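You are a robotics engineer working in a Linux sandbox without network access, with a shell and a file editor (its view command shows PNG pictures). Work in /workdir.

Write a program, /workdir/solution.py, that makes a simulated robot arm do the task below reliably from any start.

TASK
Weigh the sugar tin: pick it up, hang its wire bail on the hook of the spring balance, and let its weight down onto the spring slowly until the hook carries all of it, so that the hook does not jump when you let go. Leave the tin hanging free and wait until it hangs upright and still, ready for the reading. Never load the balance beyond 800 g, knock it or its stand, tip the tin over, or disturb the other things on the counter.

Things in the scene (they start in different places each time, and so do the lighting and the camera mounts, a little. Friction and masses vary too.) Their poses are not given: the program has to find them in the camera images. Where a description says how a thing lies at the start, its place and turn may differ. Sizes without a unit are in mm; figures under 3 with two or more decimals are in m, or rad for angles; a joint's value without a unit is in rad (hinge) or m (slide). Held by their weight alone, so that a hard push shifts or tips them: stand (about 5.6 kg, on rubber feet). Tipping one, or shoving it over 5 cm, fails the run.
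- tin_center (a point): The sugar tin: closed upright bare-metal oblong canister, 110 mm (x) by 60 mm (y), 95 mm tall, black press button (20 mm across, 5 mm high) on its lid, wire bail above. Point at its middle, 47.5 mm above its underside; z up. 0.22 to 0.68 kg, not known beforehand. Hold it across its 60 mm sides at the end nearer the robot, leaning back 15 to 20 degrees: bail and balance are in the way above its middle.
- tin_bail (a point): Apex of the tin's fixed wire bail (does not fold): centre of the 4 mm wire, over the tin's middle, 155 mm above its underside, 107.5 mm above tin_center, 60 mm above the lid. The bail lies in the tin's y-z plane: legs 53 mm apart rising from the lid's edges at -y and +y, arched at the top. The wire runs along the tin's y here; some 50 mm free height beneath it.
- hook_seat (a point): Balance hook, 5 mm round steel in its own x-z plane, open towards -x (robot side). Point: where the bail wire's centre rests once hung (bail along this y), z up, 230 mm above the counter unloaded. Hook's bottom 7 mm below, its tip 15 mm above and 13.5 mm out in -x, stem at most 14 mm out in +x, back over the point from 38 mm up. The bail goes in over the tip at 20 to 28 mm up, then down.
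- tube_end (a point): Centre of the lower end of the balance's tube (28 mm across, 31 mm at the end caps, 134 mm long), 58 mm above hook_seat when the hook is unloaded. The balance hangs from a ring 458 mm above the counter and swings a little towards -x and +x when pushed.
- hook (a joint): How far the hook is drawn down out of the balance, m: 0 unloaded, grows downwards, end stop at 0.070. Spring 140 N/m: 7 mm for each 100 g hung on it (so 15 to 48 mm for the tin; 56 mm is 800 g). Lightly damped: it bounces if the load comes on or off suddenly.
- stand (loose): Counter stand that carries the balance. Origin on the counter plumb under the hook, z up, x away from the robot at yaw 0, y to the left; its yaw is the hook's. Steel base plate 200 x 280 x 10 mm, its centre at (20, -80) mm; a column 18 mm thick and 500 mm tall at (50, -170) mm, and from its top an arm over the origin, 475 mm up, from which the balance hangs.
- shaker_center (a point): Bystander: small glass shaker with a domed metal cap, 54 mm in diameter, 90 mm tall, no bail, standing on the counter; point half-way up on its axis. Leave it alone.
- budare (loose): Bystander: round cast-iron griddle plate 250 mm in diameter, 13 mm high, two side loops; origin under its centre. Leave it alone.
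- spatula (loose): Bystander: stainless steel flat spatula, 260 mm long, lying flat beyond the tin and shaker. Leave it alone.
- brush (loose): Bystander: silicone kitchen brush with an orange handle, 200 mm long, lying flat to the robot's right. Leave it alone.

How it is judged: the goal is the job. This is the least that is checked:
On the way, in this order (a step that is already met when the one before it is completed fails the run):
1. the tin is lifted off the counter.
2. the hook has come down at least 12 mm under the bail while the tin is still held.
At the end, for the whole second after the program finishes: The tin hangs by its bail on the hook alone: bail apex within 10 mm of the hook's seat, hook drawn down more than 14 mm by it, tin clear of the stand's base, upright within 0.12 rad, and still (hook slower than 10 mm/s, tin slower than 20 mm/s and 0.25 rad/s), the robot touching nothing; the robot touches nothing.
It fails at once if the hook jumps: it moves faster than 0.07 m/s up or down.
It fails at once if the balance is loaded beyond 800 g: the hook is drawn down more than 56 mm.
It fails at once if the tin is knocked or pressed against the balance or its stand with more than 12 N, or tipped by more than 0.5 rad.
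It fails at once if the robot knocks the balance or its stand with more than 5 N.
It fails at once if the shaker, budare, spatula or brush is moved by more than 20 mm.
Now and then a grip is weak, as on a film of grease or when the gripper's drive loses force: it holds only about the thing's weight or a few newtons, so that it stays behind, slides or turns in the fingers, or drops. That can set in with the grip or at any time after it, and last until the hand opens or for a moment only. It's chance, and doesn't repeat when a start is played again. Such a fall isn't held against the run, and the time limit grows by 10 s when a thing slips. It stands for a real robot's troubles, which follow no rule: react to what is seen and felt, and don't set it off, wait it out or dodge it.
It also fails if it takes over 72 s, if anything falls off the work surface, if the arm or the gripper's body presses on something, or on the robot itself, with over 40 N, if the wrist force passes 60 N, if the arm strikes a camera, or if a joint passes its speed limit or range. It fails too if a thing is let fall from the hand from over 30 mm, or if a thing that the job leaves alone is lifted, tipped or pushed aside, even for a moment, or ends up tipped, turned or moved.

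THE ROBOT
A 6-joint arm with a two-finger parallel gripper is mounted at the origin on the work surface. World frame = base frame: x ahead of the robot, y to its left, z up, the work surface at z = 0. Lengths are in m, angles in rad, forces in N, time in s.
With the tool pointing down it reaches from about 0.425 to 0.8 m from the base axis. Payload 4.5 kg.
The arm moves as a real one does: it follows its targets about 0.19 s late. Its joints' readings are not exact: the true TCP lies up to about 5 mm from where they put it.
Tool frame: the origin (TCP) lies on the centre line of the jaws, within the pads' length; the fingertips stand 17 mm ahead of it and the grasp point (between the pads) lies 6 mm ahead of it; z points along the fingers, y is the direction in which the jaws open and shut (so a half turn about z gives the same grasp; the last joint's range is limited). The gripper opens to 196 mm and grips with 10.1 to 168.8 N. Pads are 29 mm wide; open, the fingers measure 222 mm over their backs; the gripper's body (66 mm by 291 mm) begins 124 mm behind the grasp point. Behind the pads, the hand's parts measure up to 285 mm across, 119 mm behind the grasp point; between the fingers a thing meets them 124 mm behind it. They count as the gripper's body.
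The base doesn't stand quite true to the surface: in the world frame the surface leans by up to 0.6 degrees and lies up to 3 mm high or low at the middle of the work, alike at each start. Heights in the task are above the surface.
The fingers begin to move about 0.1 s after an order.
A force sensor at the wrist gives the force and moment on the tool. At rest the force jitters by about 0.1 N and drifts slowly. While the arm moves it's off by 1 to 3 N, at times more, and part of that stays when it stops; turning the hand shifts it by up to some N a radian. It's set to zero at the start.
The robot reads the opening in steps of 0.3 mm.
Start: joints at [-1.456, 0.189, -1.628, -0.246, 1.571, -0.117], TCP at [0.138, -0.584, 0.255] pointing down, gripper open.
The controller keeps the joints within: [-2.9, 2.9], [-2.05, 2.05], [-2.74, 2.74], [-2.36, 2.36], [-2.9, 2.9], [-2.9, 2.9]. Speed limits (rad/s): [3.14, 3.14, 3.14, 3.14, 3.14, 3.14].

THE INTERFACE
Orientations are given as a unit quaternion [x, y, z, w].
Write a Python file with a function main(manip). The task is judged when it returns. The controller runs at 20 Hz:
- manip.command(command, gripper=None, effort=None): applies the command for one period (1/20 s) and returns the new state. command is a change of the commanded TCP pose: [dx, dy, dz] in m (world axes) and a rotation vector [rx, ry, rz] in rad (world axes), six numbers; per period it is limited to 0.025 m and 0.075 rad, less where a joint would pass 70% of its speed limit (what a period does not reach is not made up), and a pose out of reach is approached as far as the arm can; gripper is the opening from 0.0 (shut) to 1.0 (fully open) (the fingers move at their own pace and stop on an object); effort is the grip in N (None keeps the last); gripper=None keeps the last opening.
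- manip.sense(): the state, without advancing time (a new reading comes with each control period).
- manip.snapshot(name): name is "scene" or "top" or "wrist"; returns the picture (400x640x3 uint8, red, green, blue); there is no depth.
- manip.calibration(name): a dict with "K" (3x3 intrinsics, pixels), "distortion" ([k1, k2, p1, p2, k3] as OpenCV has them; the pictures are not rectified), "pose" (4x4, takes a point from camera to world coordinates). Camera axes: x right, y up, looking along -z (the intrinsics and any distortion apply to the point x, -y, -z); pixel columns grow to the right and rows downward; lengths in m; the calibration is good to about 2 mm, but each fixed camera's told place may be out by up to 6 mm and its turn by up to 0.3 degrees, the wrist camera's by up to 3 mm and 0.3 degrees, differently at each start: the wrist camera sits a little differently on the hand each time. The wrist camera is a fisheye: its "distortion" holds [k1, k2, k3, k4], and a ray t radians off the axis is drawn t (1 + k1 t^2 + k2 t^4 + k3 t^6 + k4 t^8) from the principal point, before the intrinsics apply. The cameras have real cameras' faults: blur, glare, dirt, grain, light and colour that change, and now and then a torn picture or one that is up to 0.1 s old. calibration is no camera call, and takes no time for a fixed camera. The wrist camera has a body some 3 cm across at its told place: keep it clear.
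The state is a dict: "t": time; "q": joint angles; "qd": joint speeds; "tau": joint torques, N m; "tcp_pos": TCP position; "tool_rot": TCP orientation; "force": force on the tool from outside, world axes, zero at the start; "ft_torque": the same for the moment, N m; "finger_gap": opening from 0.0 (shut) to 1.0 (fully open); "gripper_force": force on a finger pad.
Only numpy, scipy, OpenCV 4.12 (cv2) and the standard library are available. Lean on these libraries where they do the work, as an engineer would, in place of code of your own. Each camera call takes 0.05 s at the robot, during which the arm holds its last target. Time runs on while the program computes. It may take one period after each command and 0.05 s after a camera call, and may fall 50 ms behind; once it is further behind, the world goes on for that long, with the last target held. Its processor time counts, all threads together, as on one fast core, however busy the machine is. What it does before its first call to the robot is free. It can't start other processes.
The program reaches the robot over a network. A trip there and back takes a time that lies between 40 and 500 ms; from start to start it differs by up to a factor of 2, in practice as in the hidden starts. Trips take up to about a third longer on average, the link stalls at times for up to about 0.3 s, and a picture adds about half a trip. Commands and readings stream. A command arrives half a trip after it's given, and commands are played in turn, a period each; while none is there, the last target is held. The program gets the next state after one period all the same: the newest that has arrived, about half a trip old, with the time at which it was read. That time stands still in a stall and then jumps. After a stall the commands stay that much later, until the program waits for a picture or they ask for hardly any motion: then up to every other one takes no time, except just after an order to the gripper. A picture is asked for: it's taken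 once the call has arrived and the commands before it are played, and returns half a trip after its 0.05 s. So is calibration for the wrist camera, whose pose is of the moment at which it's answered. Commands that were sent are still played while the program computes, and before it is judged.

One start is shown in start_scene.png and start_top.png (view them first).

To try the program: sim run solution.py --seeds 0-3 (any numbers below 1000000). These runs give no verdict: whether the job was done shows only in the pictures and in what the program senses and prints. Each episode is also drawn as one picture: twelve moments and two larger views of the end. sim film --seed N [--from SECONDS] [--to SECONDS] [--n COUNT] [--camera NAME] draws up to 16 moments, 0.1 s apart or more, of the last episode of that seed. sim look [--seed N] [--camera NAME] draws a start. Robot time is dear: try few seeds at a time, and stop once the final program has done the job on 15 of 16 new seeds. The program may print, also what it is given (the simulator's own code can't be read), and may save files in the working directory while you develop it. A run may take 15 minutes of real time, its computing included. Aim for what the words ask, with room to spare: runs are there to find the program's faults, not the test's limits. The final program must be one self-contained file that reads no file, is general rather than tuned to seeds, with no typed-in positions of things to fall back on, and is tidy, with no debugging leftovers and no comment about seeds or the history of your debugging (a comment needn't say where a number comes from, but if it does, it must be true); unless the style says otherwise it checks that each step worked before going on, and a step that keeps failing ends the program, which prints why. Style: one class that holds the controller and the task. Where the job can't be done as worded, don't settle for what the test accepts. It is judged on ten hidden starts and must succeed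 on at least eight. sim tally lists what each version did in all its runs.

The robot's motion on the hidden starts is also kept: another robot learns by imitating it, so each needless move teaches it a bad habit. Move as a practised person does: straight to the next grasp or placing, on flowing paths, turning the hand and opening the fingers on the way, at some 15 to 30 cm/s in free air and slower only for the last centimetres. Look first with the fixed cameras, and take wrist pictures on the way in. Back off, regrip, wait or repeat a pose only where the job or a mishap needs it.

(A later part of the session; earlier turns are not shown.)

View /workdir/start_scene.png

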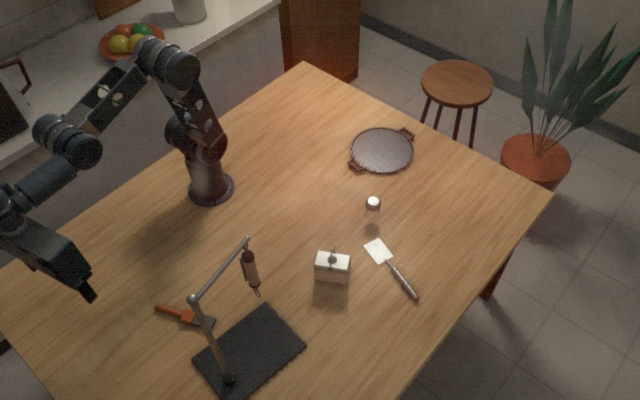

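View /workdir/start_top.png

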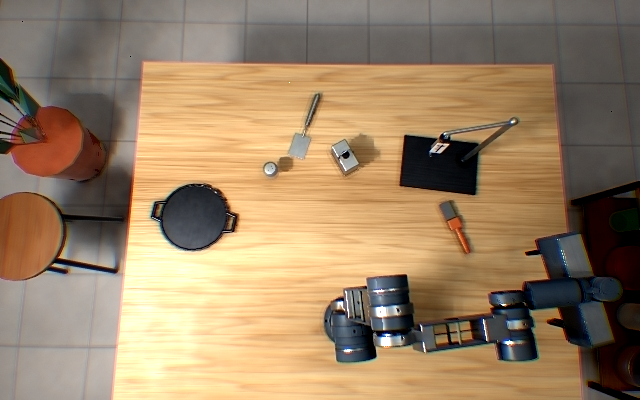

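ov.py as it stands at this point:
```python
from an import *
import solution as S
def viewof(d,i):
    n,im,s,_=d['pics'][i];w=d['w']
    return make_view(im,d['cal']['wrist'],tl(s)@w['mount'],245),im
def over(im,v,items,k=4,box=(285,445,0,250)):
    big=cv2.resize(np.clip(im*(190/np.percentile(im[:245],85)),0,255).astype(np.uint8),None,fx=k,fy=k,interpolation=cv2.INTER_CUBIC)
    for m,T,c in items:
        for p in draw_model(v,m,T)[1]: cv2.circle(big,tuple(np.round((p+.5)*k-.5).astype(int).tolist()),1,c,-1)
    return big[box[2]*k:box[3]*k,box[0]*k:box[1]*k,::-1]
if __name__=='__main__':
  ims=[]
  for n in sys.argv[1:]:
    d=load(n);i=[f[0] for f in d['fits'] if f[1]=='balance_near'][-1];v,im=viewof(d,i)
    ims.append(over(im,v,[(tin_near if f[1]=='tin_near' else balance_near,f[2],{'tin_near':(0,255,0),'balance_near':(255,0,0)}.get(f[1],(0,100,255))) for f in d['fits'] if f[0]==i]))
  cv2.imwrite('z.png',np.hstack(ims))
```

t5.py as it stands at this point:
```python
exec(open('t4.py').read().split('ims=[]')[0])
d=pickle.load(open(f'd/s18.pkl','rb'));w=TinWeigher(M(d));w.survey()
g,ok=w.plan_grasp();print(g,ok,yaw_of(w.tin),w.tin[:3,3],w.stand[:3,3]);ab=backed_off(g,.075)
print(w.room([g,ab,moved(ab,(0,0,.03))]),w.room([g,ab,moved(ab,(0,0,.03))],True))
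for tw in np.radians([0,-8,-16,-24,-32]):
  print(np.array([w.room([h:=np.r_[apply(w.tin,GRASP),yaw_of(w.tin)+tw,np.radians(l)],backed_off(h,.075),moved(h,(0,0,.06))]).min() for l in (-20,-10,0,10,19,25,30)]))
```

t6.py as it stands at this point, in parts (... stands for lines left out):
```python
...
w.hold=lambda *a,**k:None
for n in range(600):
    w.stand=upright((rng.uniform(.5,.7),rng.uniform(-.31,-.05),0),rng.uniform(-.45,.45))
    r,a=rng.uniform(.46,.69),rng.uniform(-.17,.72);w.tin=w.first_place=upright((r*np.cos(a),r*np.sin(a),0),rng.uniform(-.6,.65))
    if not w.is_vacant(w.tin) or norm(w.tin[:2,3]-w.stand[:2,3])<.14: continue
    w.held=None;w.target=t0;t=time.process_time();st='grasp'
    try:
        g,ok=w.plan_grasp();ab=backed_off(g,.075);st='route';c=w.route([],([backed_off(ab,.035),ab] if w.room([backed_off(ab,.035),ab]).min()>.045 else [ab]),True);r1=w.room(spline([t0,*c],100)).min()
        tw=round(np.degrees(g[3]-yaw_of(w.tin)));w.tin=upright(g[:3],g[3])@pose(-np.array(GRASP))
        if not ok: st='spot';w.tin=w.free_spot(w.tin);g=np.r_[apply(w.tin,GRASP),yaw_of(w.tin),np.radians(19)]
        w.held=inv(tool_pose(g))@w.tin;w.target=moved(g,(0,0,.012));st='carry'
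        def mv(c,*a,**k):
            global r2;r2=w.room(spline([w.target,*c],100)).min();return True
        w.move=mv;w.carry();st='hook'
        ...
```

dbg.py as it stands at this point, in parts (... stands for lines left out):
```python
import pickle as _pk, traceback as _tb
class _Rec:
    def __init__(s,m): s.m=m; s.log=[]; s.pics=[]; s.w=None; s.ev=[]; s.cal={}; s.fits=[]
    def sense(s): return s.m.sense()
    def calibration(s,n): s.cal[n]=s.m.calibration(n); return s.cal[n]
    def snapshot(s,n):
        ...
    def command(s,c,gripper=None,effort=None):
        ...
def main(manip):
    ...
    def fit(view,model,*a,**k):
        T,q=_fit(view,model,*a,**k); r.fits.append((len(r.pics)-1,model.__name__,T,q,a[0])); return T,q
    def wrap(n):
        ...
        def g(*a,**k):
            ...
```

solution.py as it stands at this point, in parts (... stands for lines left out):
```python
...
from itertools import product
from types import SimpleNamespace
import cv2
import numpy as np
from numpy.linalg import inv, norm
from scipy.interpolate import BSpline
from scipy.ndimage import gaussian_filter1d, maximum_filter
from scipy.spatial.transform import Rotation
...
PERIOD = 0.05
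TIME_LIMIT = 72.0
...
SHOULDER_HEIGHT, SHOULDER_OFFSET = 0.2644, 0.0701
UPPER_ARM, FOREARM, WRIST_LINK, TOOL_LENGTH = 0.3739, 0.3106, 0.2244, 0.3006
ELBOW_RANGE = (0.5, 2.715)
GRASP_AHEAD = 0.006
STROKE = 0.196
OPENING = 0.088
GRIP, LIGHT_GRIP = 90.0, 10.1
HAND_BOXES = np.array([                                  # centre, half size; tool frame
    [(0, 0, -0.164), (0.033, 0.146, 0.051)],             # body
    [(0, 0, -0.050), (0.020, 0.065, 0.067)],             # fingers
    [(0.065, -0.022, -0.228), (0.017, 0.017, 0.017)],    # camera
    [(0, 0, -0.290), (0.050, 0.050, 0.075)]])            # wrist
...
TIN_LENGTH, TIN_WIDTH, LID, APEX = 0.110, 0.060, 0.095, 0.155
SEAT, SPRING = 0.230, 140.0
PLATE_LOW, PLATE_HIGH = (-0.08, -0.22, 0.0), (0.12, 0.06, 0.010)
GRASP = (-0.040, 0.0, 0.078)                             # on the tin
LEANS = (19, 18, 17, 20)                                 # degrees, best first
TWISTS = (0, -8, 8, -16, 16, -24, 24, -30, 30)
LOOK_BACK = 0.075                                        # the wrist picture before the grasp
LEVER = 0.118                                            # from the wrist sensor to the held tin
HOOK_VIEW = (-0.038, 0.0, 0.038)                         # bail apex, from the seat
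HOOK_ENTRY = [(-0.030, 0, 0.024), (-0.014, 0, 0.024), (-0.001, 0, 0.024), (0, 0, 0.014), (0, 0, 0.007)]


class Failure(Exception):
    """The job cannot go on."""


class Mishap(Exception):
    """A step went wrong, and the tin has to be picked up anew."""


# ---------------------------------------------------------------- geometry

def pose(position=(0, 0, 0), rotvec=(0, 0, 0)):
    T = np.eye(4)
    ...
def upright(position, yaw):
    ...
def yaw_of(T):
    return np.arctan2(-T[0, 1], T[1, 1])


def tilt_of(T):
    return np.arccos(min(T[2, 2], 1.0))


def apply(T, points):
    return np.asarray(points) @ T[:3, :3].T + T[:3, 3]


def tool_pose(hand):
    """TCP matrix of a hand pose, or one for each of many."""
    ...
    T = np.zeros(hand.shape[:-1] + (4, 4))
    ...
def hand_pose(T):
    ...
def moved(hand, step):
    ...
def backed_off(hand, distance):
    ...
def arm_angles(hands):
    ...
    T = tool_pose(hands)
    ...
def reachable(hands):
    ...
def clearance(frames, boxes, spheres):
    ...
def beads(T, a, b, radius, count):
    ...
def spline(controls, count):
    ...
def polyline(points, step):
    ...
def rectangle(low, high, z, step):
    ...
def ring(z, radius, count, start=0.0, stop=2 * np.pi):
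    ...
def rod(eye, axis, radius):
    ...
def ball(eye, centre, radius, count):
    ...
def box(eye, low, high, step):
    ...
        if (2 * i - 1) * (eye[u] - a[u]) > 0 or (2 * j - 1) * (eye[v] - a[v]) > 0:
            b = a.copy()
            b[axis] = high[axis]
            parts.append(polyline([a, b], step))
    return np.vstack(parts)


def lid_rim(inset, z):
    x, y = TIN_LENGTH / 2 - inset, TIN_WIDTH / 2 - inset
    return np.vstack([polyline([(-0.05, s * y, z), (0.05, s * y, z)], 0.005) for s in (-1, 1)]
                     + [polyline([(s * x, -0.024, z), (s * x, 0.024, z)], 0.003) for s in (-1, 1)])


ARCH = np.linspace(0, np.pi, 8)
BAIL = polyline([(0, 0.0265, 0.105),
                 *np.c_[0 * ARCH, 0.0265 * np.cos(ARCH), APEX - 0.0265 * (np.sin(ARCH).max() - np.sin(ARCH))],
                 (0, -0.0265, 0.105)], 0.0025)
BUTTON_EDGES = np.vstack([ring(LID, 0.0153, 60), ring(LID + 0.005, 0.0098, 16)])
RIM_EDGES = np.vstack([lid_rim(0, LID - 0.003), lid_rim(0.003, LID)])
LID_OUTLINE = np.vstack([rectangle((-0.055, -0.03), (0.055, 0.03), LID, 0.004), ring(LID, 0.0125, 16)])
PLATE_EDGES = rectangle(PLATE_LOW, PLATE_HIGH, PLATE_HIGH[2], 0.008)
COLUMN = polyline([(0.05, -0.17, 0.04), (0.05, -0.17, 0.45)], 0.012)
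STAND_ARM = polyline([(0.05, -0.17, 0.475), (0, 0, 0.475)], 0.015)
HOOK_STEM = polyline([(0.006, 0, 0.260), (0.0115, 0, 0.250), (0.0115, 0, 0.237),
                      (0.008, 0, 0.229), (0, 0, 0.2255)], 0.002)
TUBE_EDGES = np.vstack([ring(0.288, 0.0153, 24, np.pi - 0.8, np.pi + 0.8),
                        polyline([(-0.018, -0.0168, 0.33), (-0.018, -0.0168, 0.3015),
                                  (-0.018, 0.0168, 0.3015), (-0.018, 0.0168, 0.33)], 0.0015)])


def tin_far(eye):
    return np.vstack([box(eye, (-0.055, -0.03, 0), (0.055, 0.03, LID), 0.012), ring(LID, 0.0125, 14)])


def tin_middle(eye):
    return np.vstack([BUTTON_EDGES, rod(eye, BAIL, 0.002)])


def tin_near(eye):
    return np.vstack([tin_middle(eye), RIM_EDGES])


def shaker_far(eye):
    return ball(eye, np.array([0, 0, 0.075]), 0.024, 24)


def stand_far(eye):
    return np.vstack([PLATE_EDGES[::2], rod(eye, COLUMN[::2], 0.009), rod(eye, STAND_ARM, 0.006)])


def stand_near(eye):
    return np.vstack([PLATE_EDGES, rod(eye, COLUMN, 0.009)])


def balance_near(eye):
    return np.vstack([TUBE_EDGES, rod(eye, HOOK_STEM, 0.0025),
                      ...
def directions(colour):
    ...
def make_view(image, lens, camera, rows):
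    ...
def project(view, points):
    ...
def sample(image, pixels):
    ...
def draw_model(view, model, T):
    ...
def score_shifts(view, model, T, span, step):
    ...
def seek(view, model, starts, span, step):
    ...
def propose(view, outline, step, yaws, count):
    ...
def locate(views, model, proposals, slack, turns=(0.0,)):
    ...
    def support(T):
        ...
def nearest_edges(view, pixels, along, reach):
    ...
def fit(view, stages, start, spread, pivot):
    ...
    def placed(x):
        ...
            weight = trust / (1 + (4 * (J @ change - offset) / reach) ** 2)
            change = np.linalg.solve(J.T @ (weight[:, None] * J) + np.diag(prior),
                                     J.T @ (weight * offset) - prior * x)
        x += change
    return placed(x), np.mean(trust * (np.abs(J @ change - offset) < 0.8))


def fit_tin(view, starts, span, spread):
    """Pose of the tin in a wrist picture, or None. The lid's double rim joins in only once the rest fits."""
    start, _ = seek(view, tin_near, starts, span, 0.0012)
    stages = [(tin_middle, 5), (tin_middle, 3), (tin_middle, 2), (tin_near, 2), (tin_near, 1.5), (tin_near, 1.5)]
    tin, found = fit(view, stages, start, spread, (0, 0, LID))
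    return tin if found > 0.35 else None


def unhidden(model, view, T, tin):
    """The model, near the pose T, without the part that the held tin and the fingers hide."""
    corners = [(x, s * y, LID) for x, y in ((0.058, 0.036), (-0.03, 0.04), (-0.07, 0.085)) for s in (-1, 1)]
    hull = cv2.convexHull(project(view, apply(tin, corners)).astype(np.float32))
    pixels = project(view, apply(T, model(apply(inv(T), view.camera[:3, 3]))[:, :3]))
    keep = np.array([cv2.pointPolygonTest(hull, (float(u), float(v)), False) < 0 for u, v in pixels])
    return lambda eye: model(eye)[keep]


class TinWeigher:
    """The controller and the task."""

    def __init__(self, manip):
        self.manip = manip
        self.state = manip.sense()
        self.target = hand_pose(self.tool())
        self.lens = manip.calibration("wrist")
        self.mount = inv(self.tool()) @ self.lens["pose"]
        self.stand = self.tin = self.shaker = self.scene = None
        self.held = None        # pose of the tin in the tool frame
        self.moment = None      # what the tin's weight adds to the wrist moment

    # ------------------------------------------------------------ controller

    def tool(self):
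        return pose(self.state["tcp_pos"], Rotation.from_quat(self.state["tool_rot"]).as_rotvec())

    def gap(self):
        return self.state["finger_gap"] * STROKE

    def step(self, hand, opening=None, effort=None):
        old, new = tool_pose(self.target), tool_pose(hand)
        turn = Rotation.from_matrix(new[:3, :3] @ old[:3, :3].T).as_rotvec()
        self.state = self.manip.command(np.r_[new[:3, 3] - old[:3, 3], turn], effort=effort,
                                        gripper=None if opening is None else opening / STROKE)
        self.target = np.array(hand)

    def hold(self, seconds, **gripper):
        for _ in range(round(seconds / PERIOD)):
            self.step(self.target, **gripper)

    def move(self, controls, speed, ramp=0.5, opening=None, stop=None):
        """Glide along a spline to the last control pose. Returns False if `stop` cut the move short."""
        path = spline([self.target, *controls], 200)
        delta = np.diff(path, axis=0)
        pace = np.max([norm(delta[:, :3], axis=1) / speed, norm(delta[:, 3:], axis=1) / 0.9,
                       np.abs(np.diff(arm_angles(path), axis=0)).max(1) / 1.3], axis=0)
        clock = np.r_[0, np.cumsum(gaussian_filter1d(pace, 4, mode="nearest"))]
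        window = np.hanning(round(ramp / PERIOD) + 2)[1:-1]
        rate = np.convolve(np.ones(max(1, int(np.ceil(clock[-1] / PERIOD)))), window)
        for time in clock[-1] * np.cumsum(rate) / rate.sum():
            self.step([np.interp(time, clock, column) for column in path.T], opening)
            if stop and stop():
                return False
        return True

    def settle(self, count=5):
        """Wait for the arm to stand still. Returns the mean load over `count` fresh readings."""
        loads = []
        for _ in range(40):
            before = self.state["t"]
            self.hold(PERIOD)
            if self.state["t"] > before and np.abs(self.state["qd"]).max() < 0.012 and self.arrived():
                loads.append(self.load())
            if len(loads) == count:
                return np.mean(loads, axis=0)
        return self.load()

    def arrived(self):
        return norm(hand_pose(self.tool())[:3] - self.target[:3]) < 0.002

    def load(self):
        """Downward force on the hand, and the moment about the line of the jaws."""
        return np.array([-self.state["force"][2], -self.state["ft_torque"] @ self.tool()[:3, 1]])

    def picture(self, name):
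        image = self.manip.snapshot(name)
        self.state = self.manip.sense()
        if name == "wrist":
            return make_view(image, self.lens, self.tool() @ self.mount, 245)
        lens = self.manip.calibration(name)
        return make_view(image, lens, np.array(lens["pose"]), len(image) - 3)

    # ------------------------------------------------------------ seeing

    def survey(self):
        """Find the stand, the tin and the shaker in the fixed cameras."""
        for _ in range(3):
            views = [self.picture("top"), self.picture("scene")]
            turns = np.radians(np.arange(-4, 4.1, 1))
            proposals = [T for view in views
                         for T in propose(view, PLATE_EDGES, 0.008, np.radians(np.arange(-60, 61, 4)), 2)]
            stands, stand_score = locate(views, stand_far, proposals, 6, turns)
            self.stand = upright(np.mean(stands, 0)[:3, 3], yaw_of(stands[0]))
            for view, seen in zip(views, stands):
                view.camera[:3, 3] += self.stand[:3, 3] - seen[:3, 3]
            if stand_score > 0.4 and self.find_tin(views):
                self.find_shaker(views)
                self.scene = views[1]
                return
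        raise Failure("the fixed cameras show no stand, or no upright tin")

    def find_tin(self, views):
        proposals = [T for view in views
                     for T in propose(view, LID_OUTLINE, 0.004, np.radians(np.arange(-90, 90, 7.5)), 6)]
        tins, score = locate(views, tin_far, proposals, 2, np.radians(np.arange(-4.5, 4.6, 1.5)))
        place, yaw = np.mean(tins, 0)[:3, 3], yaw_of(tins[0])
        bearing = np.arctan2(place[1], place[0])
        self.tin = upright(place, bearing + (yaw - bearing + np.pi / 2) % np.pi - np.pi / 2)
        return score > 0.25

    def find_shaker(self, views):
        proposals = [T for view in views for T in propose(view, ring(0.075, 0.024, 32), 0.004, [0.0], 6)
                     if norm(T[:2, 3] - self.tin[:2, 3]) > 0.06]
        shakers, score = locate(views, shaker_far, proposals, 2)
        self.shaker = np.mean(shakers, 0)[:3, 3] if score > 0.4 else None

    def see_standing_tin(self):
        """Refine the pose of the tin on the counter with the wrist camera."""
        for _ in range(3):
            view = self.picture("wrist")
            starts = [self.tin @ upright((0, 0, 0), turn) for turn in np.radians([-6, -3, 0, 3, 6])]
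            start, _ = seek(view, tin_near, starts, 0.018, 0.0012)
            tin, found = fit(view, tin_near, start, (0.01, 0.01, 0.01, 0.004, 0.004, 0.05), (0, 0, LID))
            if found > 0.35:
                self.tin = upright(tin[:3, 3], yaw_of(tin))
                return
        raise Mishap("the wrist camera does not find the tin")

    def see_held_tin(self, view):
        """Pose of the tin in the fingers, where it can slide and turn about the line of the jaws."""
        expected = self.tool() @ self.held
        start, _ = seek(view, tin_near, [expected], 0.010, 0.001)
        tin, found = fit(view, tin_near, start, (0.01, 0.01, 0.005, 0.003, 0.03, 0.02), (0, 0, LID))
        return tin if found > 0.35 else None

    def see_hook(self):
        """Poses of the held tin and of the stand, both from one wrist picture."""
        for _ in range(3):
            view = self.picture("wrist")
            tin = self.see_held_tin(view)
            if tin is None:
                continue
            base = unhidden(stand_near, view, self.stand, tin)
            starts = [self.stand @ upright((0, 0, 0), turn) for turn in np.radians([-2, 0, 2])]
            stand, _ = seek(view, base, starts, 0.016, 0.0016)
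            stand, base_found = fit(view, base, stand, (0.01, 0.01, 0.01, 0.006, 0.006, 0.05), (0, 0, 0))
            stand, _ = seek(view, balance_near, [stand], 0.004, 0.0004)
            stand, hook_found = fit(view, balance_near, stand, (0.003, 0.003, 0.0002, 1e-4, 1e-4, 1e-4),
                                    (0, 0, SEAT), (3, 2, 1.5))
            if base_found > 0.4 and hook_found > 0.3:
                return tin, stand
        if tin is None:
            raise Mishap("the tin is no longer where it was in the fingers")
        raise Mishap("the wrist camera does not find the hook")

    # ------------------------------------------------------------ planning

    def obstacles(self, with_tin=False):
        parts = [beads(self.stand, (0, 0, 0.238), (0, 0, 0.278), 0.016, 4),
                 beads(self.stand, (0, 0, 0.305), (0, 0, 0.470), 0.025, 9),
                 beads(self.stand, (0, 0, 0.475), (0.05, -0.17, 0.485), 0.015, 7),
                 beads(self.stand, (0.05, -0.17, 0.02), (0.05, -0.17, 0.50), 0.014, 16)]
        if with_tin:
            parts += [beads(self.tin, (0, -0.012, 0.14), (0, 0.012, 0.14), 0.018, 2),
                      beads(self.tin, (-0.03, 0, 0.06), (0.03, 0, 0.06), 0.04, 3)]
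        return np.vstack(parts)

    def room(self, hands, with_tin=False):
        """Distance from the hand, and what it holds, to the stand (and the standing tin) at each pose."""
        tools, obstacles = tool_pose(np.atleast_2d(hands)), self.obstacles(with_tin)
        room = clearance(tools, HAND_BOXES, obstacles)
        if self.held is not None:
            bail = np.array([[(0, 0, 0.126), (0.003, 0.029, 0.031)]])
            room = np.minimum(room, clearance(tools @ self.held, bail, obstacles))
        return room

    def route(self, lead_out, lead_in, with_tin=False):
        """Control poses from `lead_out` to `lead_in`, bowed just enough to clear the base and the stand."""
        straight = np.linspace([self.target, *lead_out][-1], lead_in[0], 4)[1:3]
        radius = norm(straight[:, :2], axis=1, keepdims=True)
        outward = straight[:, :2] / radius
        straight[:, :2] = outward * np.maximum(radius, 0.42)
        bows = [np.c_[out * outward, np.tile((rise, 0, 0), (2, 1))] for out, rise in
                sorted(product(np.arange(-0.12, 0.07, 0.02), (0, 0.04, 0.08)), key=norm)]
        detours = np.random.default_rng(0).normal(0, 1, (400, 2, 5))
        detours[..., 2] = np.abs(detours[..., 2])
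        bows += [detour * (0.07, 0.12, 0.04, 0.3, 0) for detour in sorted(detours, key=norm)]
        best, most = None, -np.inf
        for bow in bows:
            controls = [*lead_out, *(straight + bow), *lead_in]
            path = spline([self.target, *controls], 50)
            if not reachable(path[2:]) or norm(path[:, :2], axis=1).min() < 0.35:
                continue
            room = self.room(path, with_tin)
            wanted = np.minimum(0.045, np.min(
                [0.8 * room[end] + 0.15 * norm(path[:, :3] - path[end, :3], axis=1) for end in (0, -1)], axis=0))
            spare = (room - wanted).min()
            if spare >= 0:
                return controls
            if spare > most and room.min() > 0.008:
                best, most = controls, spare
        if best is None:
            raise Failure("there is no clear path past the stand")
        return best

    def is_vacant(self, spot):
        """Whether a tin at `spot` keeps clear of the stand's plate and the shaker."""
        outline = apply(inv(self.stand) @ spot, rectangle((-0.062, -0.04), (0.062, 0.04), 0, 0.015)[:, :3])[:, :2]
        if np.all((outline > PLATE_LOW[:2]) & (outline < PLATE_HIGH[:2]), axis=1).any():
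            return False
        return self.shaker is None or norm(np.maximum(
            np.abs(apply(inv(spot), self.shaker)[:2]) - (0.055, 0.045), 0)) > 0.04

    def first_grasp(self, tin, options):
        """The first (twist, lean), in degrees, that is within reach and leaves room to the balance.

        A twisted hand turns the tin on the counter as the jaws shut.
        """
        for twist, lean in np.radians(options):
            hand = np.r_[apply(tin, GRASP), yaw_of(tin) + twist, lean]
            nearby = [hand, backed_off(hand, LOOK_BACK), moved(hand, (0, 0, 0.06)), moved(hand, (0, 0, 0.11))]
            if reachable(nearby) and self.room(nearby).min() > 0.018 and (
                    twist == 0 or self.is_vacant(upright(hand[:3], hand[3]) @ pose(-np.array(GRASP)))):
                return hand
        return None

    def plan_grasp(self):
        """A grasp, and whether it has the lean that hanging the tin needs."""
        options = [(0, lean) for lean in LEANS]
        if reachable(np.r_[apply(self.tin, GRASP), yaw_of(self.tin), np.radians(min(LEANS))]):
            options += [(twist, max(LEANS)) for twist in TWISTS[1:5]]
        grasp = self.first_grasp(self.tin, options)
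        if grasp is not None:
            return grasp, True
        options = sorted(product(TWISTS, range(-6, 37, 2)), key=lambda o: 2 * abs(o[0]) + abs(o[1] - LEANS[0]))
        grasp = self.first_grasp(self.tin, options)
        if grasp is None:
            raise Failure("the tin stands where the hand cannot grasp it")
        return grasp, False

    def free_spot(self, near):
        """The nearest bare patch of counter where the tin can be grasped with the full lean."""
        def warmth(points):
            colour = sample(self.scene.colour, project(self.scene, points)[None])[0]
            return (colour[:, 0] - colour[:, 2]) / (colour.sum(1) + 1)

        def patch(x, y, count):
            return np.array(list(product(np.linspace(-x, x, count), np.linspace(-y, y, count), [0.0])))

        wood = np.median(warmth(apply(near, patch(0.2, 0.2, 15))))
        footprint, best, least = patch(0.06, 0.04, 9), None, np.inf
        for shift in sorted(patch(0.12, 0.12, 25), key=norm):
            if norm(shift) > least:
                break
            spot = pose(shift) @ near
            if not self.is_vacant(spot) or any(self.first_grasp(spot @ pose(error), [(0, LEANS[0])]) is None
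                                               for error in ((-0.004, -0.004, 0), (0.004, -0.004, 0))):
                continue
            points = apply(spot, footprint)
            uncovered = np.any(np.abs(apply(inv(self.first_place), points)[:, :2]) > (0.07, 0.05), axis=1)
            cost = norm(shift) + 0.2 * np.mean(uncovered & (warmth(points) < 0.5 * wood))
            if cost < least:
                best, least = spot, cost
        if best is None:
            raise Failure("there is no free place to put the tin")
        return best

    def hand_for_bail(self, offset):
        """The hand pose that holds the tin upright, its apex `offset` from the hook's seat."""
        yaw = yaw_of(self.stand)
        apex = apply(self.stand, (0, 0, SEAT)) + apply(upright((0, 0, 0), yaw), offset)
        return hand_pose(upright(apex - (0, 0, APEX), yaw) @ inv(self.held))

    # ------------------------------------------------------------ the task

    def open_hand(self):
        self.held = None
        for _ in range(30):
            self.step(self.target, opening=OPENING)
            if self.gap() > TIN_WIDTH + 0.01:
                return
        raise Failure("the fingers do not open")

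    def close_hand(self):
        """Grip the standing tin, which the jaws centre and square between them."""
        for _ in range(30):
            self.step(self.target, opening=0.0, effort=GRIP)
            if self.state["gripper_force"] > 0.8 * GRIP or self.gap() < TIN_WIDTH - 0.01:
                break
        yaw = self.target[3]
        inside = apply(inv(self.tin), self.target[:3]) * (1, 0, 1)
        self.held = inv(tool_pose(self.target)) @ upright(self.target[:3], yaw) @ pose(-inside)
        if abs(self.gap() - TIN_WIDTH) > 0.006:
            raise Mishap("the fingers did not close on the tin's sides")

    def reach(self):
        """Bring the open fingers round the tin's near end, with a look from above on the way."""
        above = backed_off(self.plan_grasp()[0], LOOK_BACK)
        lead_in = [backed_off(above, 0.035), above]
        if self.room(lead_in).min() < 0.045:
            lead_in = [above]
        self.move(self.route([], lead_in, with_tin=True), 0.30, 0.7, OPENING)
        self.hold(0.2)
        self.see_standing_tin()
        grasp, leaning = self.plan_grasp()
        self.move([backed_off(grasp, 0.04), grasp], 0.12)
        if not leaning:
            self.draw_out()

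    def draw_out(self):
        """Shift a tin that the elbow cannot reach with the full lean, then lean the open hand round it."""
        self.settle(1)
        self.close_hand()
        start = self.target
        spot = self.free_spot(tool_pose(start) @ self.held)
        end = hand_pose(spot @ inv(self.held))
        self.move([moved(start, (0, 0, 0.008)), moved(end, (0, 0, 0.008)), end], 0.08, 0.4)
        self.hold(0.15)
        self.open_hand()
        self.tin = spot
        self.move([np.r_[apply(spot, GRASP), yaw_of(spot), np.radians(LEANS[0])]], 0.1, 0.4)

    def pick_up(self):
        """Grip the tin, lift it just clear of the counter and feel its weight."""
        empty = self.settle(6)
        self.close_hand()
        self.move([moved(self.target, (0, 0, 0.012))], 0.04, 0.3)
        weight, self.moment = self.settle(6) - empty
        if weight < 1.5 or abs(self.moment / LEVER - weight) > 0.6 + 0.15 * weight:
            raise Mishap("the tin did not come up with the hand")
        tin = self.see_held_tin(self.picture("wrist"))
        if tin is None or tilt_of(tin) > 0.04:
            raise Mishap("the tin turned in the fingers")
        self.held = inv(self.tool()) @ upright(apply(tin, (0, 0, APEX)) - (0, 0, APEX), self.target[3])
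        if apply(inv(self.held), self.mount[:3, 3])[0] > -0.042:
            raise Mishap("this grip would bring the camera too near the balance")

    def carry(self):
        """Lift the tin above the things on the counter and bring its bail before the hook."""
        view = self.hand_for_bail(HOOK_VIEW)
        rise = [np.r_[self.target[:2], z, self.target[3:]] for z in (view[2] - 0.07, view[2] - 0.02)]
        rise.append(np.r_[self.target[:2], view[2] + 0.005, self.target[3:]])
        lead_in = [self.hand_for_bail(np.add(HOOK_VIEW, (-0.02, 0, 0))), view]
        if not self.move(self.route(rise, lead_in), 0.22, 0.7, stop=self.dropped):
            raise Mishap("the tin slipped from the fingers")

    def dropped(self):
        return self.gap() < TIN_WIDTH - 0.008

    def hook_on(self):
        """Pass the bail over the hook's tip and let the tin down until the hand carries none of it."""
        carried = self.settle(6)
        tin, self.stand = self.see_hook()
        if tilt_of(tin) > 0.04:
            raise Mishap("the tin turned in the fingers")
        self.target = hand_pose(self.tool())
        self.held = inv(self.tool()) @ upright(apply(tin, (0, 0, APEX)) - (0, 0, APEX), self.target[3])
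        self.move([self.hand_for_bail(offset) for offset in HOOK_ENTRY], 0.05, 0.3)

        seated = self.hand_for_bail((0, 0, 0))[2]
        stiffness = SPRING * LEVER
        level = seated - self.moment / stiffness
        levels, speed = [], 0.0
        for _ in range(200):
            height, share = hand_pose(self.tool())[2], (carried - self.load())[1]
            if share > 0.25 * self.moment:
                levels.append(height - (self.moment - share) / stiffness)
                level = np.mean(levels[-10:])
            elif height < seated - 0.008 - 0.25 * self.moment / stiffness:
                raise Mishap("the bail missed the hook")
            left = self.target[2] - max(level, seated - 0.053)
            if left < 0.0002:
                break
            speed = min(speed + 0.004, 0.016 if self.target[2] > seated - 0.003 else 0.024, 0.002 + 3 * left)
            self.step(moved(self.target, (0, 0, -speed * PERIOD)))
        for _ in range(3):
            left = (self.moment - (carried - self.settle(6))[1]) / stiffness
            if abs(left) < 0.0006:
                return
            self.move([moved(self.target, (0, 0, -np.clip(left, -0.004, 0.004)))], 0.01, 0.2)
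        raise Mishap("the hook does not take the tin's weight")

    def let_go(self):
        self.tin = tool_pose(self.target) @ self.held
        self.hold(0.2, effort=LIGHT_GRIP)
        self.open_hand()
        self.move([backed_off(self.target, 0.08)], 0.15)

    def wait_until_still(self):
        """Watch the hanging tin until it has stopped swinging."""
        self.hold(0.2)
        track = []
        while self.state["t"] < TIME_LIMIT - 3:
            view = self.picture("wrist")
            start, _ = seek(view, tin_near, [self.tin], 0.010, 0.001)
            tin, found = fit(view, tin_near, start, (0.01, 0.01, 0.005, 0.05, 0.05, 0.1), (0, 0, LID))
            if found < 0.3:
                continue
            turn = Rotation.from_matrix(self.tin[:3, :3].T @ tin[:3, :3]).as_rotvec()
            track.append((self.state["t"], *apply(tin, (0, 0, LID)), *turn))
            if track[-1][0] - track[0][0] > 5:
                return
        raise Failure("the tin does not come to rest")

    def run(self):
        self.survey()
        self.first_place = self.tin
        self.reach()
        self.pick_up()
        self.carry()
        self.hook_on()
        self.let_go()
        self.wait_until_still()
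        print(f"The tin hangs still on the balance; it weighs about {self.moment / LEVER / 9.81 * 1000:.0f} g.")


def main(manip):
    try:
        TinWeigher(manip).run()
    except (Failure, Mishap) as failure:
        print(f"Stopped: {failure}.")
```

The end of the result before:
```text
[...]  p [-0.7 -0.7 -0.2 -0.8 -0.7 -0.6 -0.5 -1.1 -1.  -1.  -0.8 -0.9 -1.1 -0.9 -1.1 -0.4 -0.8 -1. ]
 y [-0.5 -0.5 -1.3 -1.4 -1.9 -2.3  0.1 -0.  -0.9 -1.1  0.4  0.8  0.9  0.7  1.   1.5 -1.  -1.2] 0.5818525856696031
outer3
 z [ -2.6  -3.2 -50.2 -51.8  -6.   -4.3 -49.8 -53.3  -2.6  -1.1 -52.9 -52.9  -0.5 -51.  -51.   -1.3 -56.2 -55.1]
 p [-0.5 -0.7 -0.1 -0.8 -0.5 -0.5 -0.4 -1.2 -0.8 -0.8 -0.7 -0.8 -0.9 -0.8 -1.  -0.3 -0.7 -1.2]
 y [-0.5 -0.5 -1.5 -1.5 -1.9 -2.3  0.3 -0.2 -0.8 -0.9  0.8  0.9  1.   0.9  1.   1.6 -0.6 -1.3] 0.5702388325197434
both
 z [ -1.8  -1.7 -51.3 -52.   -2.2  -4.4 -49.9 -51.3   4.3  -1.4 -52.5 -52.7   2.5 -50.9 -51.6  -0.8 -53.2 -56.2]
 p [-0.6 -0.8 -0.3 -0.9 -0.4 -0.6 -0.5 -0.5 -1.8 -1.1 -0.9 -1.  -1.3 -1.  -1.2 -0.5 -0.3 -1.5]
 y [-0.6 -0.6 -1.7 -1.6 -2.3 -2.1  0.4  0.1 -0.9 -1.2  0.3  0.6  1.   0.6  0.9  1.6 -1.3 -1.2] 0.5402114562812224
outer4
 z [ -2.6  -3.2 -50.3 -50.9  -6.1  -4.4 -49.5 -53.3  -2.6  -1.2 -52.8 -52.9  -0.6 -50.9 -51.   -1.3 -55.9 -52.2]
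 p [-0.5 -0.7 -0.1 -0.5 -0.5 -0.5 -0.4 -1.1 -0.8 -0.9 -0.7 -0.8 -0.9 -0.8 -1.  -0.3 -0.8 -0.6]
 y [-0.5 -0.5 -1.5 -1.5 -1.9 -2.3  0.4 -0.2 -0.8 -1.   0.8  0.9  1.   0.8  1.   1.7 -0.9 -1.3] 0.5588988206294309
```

```bash
cd /workdir; cat > bo.py <<'E'
from ov import *
ims=[]
for n in sys.argv[1:]:
    d=load(n);P=[p for p in d['pics'] if p[3]=='wait_until_still'];g=[cv2.cvtColor(p[1],cv2.COLOR_RGB2GRAY) for p in P]
    ims.append(np.hstack([P[0][1][:260,270:520,::-1],P[-1][1][:260,270:520,::-1]]))
    m=np.zeros_like(g[0]);m[5:240,290:480]=1
    pts=cv2.goodFeaturesToTrack(g[-1],14,.02,12,mask=m);print(pts[:,0].T.astype(int))
    for p,a in list(zip(P,g))[:16]:
        q,_,_=cv2.calcOpticalFlowPyrLK(g[-1],a,pts,None,winSize=(13,13),maxLevel=1);print('%.2f'%p[2]['t'],(q-pts)[:,0,1].round(1))
cv2.imwrite('z.png',cv2.resize(np.vstack(ims),None,fx=2,fy=2))
E
python3 bo.py 13 15
```

View /workdir/z.png

```text
[[358 361 315 436 390 316 290 357 389 393 316 397 355 369]
 [135 148 165 220 225 235  78  76  49  36  92  22  48  84]]
18.23 [-0.8 -0.7 -0.7 -0.  -0.2 -0.1 -0.5 -0.7 -1.9 -2.  -0.9 -2.2 -1.9 -1.3]
18.38 [-0.3 -0.2  0.2  0.  -0.2  0.1 -0.2 -0.3 -0.6 -0.7 -0.3 -0.6 -0.5 -0.4]
18.53 [-0.2 -0.1  0.1 -0.  -0.2 -0.  -0.1 -0.2 -0.2 -0.4 -0.2 -0.2 -0.3 -0.2]
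18.68 [-0.1 -0.  -0.2 -0.  -0.1 -0.1 -0.1 -0.1 -0.1 -0.2 -0.1 -0.1 -0.2 -0.1]
18.82 [-0.  -0.  -0.2 -0.   0.1 -0.  -0.  -0.  -0.  -0.1 -0.1 -0.  -0.1 -0. ]
18.98 [-0.  -0.  -0.1  0.   0.2  0.2 -0.  -0.  -0.  -0.  -0.3 -0.  -0.   0. ]
19.13 [ 0.   0.  -0.  -0.   0.1  0.1 -0.  -0.  -0.  -0.  -0.1  0.  -0.  -0. ]
19.28 [ 0.  0.  0. -0. -0.  0. -0.  0.  0. -0.  0. -0.  0.  0.]
19.43 [ 0.  0.  0. -0.  0.  0. -0. -0.  0. -0.  0.  0. -0.  0.]
19.59 [ 0.  0. -0. -0.  0.  0. -0. -0.  0.  0.  0. -0. -0. -0.]
19.74 [ 0.  0. -0. -0.  0.  0. -0. -0. -0. -0.  0. -0. -0. -0.]
19.89 [ 0.  0.  0. -0. -0. -0. -0.  0.  0. -0.  0. -0. -0.  0.]
20.05 [ 0. -0.  0.  0. -0. -0. -0. -0. -0.  0.  0. -0.  0.  0.]
20.19 [ 0.  0. -0. -0. -0. -0. -0. -0. -0. -0.  0. -0. -0.  0.]
20.34 [-0.  0.  0. -0.  0.  0. -0. -0. -0. -0. -0. -0.  0.  0.]
20.50 [ 0.  0.  0. -0.  0.  0. -0. -0.  0.  0.  0. -0.  0.  0.]
[[350 309 306 358 356 361 376 360 329 379 383 380 343 387]
 [141 239 169  41 152  27  54  89  78  70  28  41  53  12]]
21.52 [-2.3 -0.9 -1.9 -3.5 -2.4 -3.5 -3.4 -2.6 -0.6 -3.2 -3.7 -3.5 -3.3 -3.8]
21.71 [-0.9 -0.4 -1.  -1.5 -0.8 -1.5 -1.5 -0.8 -0.5 -1.3 -1.6 -1.4 -1.3 -1.7]
21.88 [-0.   0.5 -0.  -0.3 -0.  -0.3 -0.4 -0.  -0.2 -0.3 -0.4 -0.4 -0.3 -0.5]
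22.05 [ 0.  -0.1 -0.1 -0.1  0.  -0.1 -0.1 -0.  -0.1 -0.1 -0.1 -0.1 -0.1 -0.2]
22.25 [-0.  -0.4 -0.3 -0.   0.  -0.1 -0.1 -0.1 -0.  -0.1 -0.1 -0.1 -0.  -0.1]
22.42 [-0.  -0.1 -0.2 -0.   0.  -0.  -0.  -0.1 -0.  -0.  -0.  -0.  -0.  -0. ]
22.59 [-0.   0.3 -0.1 -0.  -0.  -0.  -0.   0.   0.  -0.  -0.  -0.  -0.  -0. ]
22.75 [-0.   0.  -0.1 -0.  -0.   0.   0.   0.   0.  -0.  -0.  -0.   0.  -0. ]
22.93 [-0. -0. -0.  0. -0. -0.  0.  0. -0. -0. -0. -0. -0. -0.]
23.10 [-0.  0. -0.  0.  0.  0.  0.  0.  0. -0.  0.  0.  0. -0.]
23.26 [ 0. -0. -0. -0. -0. -0.  0.  0. -0.  0.  0. -0.  0. -0.]
23.43 [-0. -0. -0. -0.  0. -0.  0.  0.  0. -0. -0. -0. -0. -0.]
23.60 [-0.  0.  0. -0. -0.  0.  0.  0. -0. -0.  0. -0.  0. -0.]
23.77 [-0.  0. -0. -0. -0. -0.  0. -0. -0. -0. -0. -0.  0. -0.]
23.93 [-0. -0. -0. -0. -0.  0. -0.  0.  0. -0. -0. -0. -0. -0.]
24.12 [-0. -0. -0.  0. -0. -0. -0.  0. -0. -0. -0.  0.  0. -0.]
```

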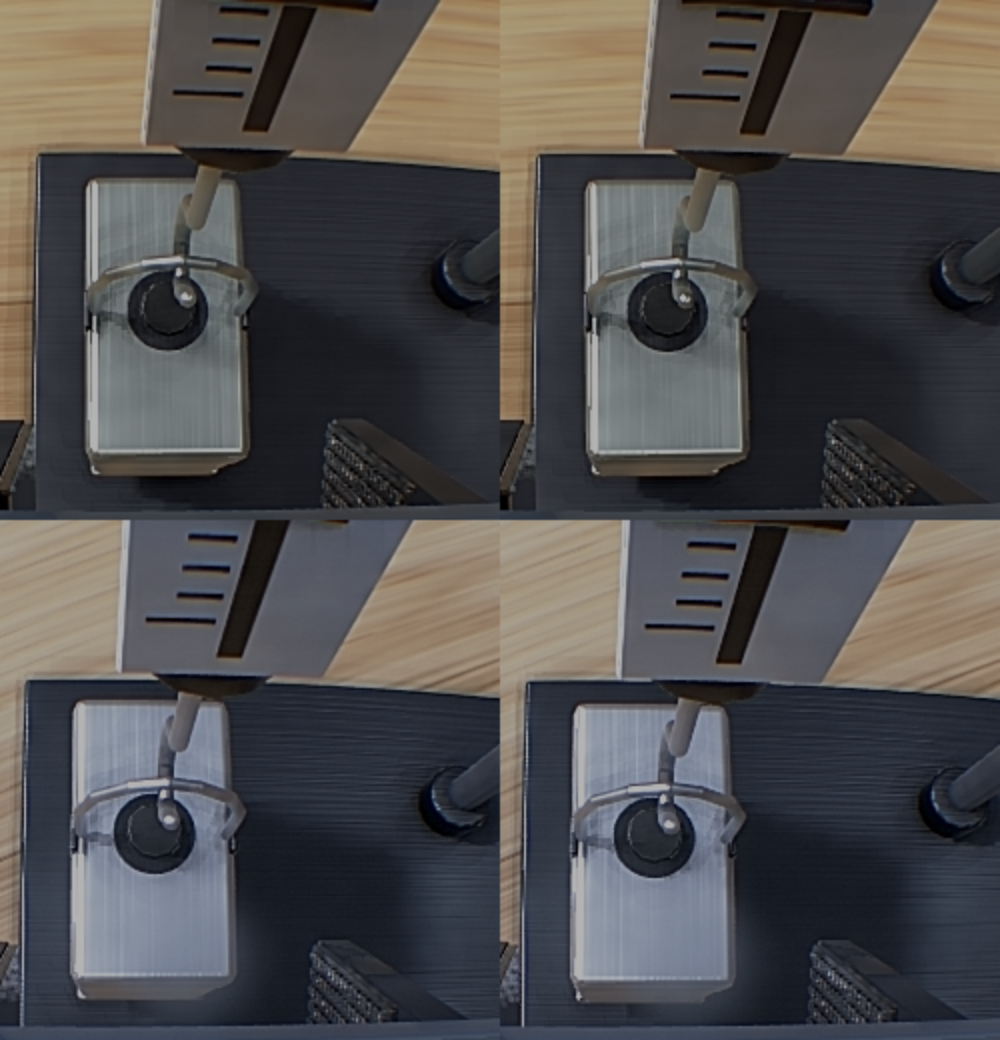

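```bash
cd /workdir; python3 - <<'E'
s=open('solution.py').read()
def rep(a,b):
    global s
    assert a in s,a
    s=s.replace(a,b)
def between(a,b,new):
    global s
    i=s.index(a);j=s.index(b,i);s=s[:i]+new+s[j:]
between("HOOK_ENTRY =","\n\n\nclass Failure","HOOK_ENTRY = [(-0.027, 0, 0.031), (-0.012, 0, 0.027), (-0.002, 0, 0.020), (0, 0, 0.013), (0, 0, 0.008)]")
between("def lid_rim","ARCH =","")
between("BUTTON_EDGES","LID_OUTLINE",'''LID_EDGES = np.vstack([ring(LID, 0.0153, 60), ring(LID + 0.005, 0.0098, 16),
                       *(polyline([(-0.05, y, 0.0925), (0.05, y, 0.0925)], 0.005) for y in (-0.03, 0.03)),
                       *(polyline([(x, -0.024, 0.0925), (x, 0.024, 0.0925)], 0.003) for x in (-0.055, 0.055))])
''')
between("def tin_middle","def shaker_far",'''def tin_near(eye):
    return np.vstack([LID_EDGES, rod(eye, BAIL, 0.002)])


''')
rep("def stand_near","def base_near")
rep("polyline([(0.006, 0, 0.260), (0.0115, 0, 0.250), (0.0115, 0, 0.237),","polyline([(0.0115, 0, 0.248), (0.0115, 0, 0.237),")
between("def fit_tin","def unhidden",'''def fit_tin(view, starts, span, spread):
    """Pose of the tin in a wrist picture, near one of the start poses, or None."""
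    start, _ = seek(view, tin_near, starts, span, 0.001)
    tin, found = fit(view, [(tin_near, reach) for reach in (4, 3, 2, 2, 1.5)], start, spread, (0, 0, LID))
    return tin if found > 0.42 else None


''')
rep('''def apply(T, points):''','''def pitch_of(T):
    """How far a thing's far end dips."""
    return np.arctan2(-T[2, 0], T[2, 2])


def pitched(T, angle, pivot):
    return T @ pose(pivot) @ pose(rotvec=(0, angle, 0)) @ pose(-np.array(pivot))


def apply(T, points):''')
between("    def see_standing_tin","    # ------------------------------------------------------------ planning",'''    def see_standing_tin(self):
        """Refine the pose of the tin on the counter with the wrist camera."""
        starts = [self.tin @ upright((0, 0, 0), turn) for turn in np.radians([-7, -3.5, 0, 3.5, 7])]
        for _ in range(3):
            tin = fit_tin(self.picture("wrist"), starts, 0.016, (0.01, 0.01, 0.005, 0.005, 0.01, 0.05))
            if tin is not None:
                self.tin = upright(apply(tin, (0, 0, LID)) - (0, 0, LID), yaw_of(tin))
                return
        raise Mishap("the wrist camera does not find the tin")

    def see_held_tin(self):
        """Update how the tin sits in the fingers, where it can slide and turn. Returns the picture."""
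        spread = (0.01, 0.01, 0.005, 0.005, 0.03, 0.03)
        for attempt in range(3):
            view = self.picture("wrist")
            expected = self.tool() @ self.held
            tin = fit_tin(view, [pitched(expected, a, (0, 0, LID)) for a in (-0.025, 0, 0.025)], 0.008, spread)
            if tin is None and attempt:
                pads = apply(inv(self.held), (0, 0, GRASP_AHEAD))
                turned = [pitched(pose((0, 0, -drop)) @ expected, a - pitch_of(expected), pads)
                          for a in np.arange(-0.1, 1.2, 0.04) for drop in (0, 0.012)]
                best, _ = seek(view, tin_near, turned, 0.012, 0.0015)
                tin = fit_tin(view, [pitched(best, a, (0, 0, LID)) for a in np.arange(-0.06, 0.07, 0.02)],
                              0.004, spread)
            if tin is not None:
                pitch = pitch_of(tin) if abs(pitch_of(tin)) > TURNED else 0.0
                tin = upright(apply(tin, (0, 0, APEX)), yaw_of(tin)) @ pose(rotvec=(0, pitch, 0)) @ pose((0, 0, -APEX))
                self.held = inv(self.tool()) @ tin
                return view
        raise Mishap("the tin is no longer to be seen in the fingers")

    def see_hook(self):
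        """Refine the pose of the stand, from the same wrist picture as that of the held tin."""
        for _ in range(3):
            view = self.see_held_tin()
            self.check_grip()
            base = unhidden(base_near, view, self.stand, self.tool() @ self.held)

            def whole(eye):
                return np.vstack([base(eye), balance_near(eye)])

            starts = [self.stand @ upright((0, 0, 0), turn) for turn in np.radians([-2, 0, 2])]
            stand, _ = seek(view, base, starts, 0.018, 0.0015)
            stand, _ = fit(view, [(base, 5), (base, 3), (base, 2)], stand,
                           (0.01, 0.01, 0.01, 0.01, 0.01, 0.05), (0, 0, 0))
            hook, _ = seek(view, balance_near, [stand], 0.008, 0.0005)
            dx, dy, _ = apply(inv(stand), hook[:3, 3])
            stand = stand @ pose(rotvec=(-dy / 0.28, dx / 0.28, 0))
            stand, _ = fit(view, [(whole, 4), (whole, 3), (whole, 2), (whole, 1.5)], stand,
                           (0.01, 0.01, 0.01, 0.02, 0.02, 0.05), (0, 0, SEAT))
            _, found = fit(view, [(balance_near, 1.5)], stand, [1e-4] * 6, (0, 0, SEAT))
            if found > 0.3:
                self.stand = upright(apply(stand, (0, 0, SEAT)) - (0, 0, SEAT), yaw_of(stand))
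                return
        raise Mishap("the wrist camera does not find the hook")

''')
rep('''    def is_vacant(''','''    def side_step(self, hand):
        """Poses that lead from `hand` round the balance, if that is in the way of backing straight out."""
        ahead, left = upright((0, 0, 0), hand[3])[:3, :2].T
        away = left * np.sign(left @ (hand[:3] - self.stand[:3, 3]))
        for aside in np.arange(0, 0.15, 0.02):
            out = moved(hand, aside * away)
            back = moved(out, -0.14 * ahead + (0, 0, 0.05))
            if self.room(np.linspace(out, back, 8)).min() > (0.04 if aside else min(0.02, 0.8 * self.room(hand)[0])):
                return [out, back] if aside else []
        return []

    def is_vacant(''')
between("    def hand_for_bail","    # ------------------------------------------------------------ the task",'''    def hand_for(self, tin):
        return hand_pose(tin @ inv(self.held))

    def hand_for_bail(self, offset):
        """The hand pose that holds the tin upright, its apex `offset` from the hook's seat."""
        return self.hand_for(self.stand @ pose(np.add(offset, (0, 0, SEAT - APEX))))

''')
between("    def open_hand","def main",'''    def open_hand(self):
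        self.held = None
        for _ in range(30):
            self.step(self.target, opening=OPENING)
            if self.gap() > TIN_WIDTH + 0.01:
                return
        raise Failure("the fingers do not open")

    def close_hand(self):
        """Grip the standing tin, which the jaws centre and square between them."""
        gaps = []
        for _ in range(30):
            self.step(self.target, opening=0.0, effort=GRIP)
            gaps.append(self.gap())
            if self.state["gripper_force"] > 0.8 * GRIP or max(gaps[-4:]) < TIN_WIDTH + 0.002:
                break
        inside = apply(inv(self.tin), self.target[:3]) * (1, 0, 1)
        self.tin = upright(self.target[:3], self.target[3]) @ pose(-inside)
        self.held = inv(tool_pose(self.target)) @ self.tin
        if abs(self.gap() - TIN_WIDTH) > 0.006:
            raise Mishap("the fingers did not close on the tin's sides")

    def dropped(self):
        return self.gap() < TIN_WIDTH - 0.008

    def check_grip(self):
        if abs(pitch_of(self.tool() @ self.held)) > TURNED:
            raise Mishap("the tin turned in the fingers")
        if apply(inv(self.held), (0, 0, GRASP_AHEAD))[2] > LID - 0.006:
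            raise Mishap("the tin slid down in the fingers")
        if apply(inv(self.held), self.mount[:3, 3])[0] > -0.042:
            raise Mishap("this grip would bring the camera too near the balance")

    def reach(self):
        """Bring the open fingers round the tin's near end, with a look from above on the way."""
        above = backed_off(self.plan_grasp()[0], LOOK_BACK)
        if norm(above[:3] - self.target[:3]) > 0.12:
            lead_in = self.side_step(above)[::-1]
            if not lead_in and self.room([backed_off(above, 0.035), above]).min() > 0.045:
                lead_in = [backed_off(above, 0.035)]
            self.move(self.route([], [*lead_in, above], with_tin=True), 0.30, 0.7, OPENING)
        else:
            self.move([above], 0.15, opening=OPENING)
        self.hold(0.2)
        self.see_standing_tin()
        grasp, leaning = self.plan_grasp()
        self.move([backed_off(grasp, 0.04), grasp], 0.12)
        if not leaning:
            self.draw_out()

    def draw_out(self):
        """Shift a tin that cannot be grasped with the full lean, then lean the open hand round it."""
        self.settle(1)
        self.close_hand()
        spot = self.free_spot(self.tin)
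        start, end = self.target, self.hand_for(spot)
        self.move([moved(start, (0, 0, 0.008)), moved(end, (0, 0, 0.008)), end], 0.08, 0.4)
        self.hold(0.15)
        self.open_hand()
        self.tin = spot
        self.move([np.r_[apply(spot, GRASP), yaw_of(spot), np.radians(LEANS[0])]], 0.1, 0.4)

    def pick_up(self):
        """Grip the tin, lift it just clear of the counter and feel its weight."""
        empty = self.settle(6)
        self.close_hand()
        self.move([moved(self.target, (0, 0, 0.012))], 0.04, 0.3)
        self.weight, self.moment = self.settle(6) - empty
        self.see_held_tin()
        self.check_grip()
        if self.weight < 1.5 or (self.tool() @ self.held)[2, 3] < self.tin[2, 3] + 0.005:
            raise Mishap("the tin did not come up with the hand")

    def carry(self):
        """Lift the tin above the things on the counter and bring its bail before the hook."""
        view = self.hand_for_bail(HOOK_VIEW)
        rise = [np.r_[self.target[:2], view[2] + z, self.target[3:]] for z in (-0.07, -0.02, 0.005)]
        lead_in = [self.hand_for_bail(np.add(HOOK_VIEW, (-0.02, 0, 0))), view]
        if not self.move(self.route(rise + self.side_step(rise[-1]), lead_in), 0.22, 0.7, stop=self.dropped):
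            raise Mishap("the tin slipped from the fingers")

    def hook_on(self):
        """Pass the bail over the hook's tip. Returns the load on the hand while it carries all of the tin."""
        carried = self.settle(6)
        self.see_hook()
        self.target = hand_pose(self.tool())
        self.move([self.hand_for_bail(offset) for offset in HOOK_ENTRY], 0.05, 0.3)
        return carried

    def let_down(self, carried):
        """Lower the tin until the wrist moment shows that the hook has taken all of its weight."""
        seated = self.hand_for_bail((0, 0, 0))[2]
        stiffness = SPRING * LEVER
        level = seated - self.moment / stiffness
        levels, speed = [], 0.0
        for _ in range(200):
            height, share = hand_pose(self.tool())[2], (carried - self.load())[1]
            if share > 0.25 * self.moment and height < seated:
                levels.append(height - (self.moment - share) / stiffness)
                level = np.mean(levels[-10:])
            elif height < seated - 0.008 - 0.25 * self.moment / stiffness:
                raise Mishap("the bail missed the hook")
            left = self.target[2] - max(level, seated - 0.053)
            if left < 0.0002:
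                break
            speed = min(speed + 0.004, 0.016 if self.target[2] > seated - 0.003 else 0.024, 0.002 + 3 * left)
            self.step(moved(self.target, (0, 0, -speed * PERIOD)))
        for _ in range(3):
            left = (self.moment - (carried - self.settle(6))[1]) / stiffness
            if abs(left) < 0.0006:
                return
            self.move([moved(self.target, (0, 0, -np.clip(left, -0.004, 0.004)))], 0.01, 0.2)
        raise Mishap("the hook does not take the tin's weight")

    def let_go(self):
        self.tin = tool_pose(self.target) @ self.held
        self.open_hand()
        self.move([backed_off(self.target, 0.08)], 0.15)

    def wait_until_still(self):
        """Watch the tin until it has stopped swinging, and check that it hangs upright from the hook."""
        self.settle(1)
        watched = []
        while self.state["t"] < TIME_LIMIT - 3:
            view = self.picture("wrist")
            watched.append((self.state["t"], cv2.cvtColor(np.uint8(view.colour.clip(0, 255)), cv2.COLOR_RGB2GRAY)))
            while len(watched) > 4 and watched[-1][0] - watched[1][0] > 0.7:
                watched.pop(0)
            if len(watched) < 4 or watched[-1][0] - watched[0][0] < 0.7:
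                continue
            if motion([grey for _, grey in watched], draw_model(view, tin_near, self.tin)[1]) > 0.5:
                continue
            tin = fit_tin(view, [pitched(self.tin, a, (0, 0, APEX)) for a in (-0.04, 0, 0.04)], 0.010,
                          (0.01, 0.01, 0.005, 0.05, 0.05, 0.1))
            if tin is None:
                continue
            if tilt_of(tin) > 0.12 or norm(apply(tin, (0, 0, APEX)) - apply(self.tin, (0, 0, APEX))) > 0.015:
                raise Failure("the tin does not hang upright from the hook's seat")
            return
        raise Failure("the tin is not seen to hang still")

    def run(self):
        self.survey()
        self.first_place = self.tin
        self.reach()
        self.pick_up()
        self.carry()
        self.let_down(self.hook_on())
        self.let_go()
        self.wait_until_still()
        print(f"The tin hangs still on the balance; it weighs about {self.moment / LEVER / 9.81 * 1000:.0f} g.")


''')
rep('''class TinWeigher:''','''def motion(pictures, outline):
    """How many pixels the corners within an outline move over a series of grey pictures."""
    mask = cv2.fillConvexPoly(np.zeros_like(pictures[-1]), cv2.convexHull(outline.astype(np.int32)), 1)
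    corners = cv2.goodFeaturesToTrack(pictures[-1], 16, 0.03, 8, mask=cv2.dilate(mask, np.ones((7, 7))))
    if corners is None:
        return np.inf
    flows = [cv2.calcOpticalFlowPyrLK(pictures[-1], picture, corners, None, winSize=(13, 13), maxLevel=2)[0]
             for picture in pictures[:-1]]
    return max(np.percentile(norm(flow - corners, axis=-1), 65) for flow in flows)


class TinWeigher:''')
rep("LEVER = 0.118","TURNED = 0.05                                            # more pitch than this is a slip\nLEVER = 0.118")
open('solution.py','w').write(s)
s=open('t6.py').read()
s=s.replace("([backed_off(ab,.035),ab] if w.room([backed_off(ab,.035),ab]).min()>.045 else [ab])","(w.side_step(ab)[::-1]+[ab] if w.side_step(ab) else [backed_off(ab,.035),ab] if w.room([backed_off(ab,.035),ab]).min()>.045 else [ab])")
open('t6.py','w').write(s)
s=open('dbg.py').read()
s=s.replace("model.__name__","model[-1][0].__name__")
open('dbg.py','w').write(s)
E
export OMP_NUM_THREADS=1; python3 t6.py; python3 t5.py | head -3
```

```text
0.72 0.59 0.75 route [-0.119 -0.142  0.   ] [ 0.557 -0.034] 0.61 [ 0.541 -0.218] 0.04
tight 0.008658152904859759 0.01899999999999999
route [-0.093 -0.173  0.   ] [0.682 0.067] -0.27 [ 0.547 -0.075] -0.20
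route [-0.077 -0.168  0.   ] [ 0.66  -0.093] -0.21 [ 0.55  -0.242] -0.44
tight 0.022068855329099177 0.012774400632564083
route [-0.111 -0.169  0.   ] [ 0.635 -0.085] 0.51 [ 0.62  -0.287] 0.16
route [-0.114 -0.173  0.   ] [ 0.566 -0.068] 0.39 [ 0.527 -0.272] -0.36
route [-0.115 -0.147  0.   ] [ 0.674 -0.087] -0.34 [ 0.517 -0.188] -0.42
route [-0.097 -0.131  0.   ] [0.528 0.049] 0.62 [ 0.524 -0.114] -0.16
route [-0.1   -0.131  0.   ] [0.528 0.042] 0.57 [ 0.515 -0.122] -0.35
route [-0.115 -0.106  0.   ] [ 0.661 -0.031] 0.52 [ 0.614 -0.18 ] 0.12
route [-0.14  -0.147  0.   ] [0.575 0.118] 0.43 [ 0.51  -0.073] -0.36
route [-0.094 -0.162  0.   ] [0.637 0.077] 0.22 [ 0.581 -0.102] 0.00
Counter({(True, 0): 444, (False, 0): 79, 'route': 11, (True, -16): 5, (True, -8): 4, (False, -16): 3, (False, -8): 1}) 0.5906544
0.68 0.52 0.62 [ 0.535  0.025  0.078  0.515 -0.035] False 0.23561944901923446 [0.574 0.034 0.   ] [ 0.528 -0.11   0.   ]
[0.022 0.022 0.021] [-0.033 -0.005  0.016]
[ 0.032  0.009 -0.02  -0.025 -0.025 -0.022 -0.016]
```

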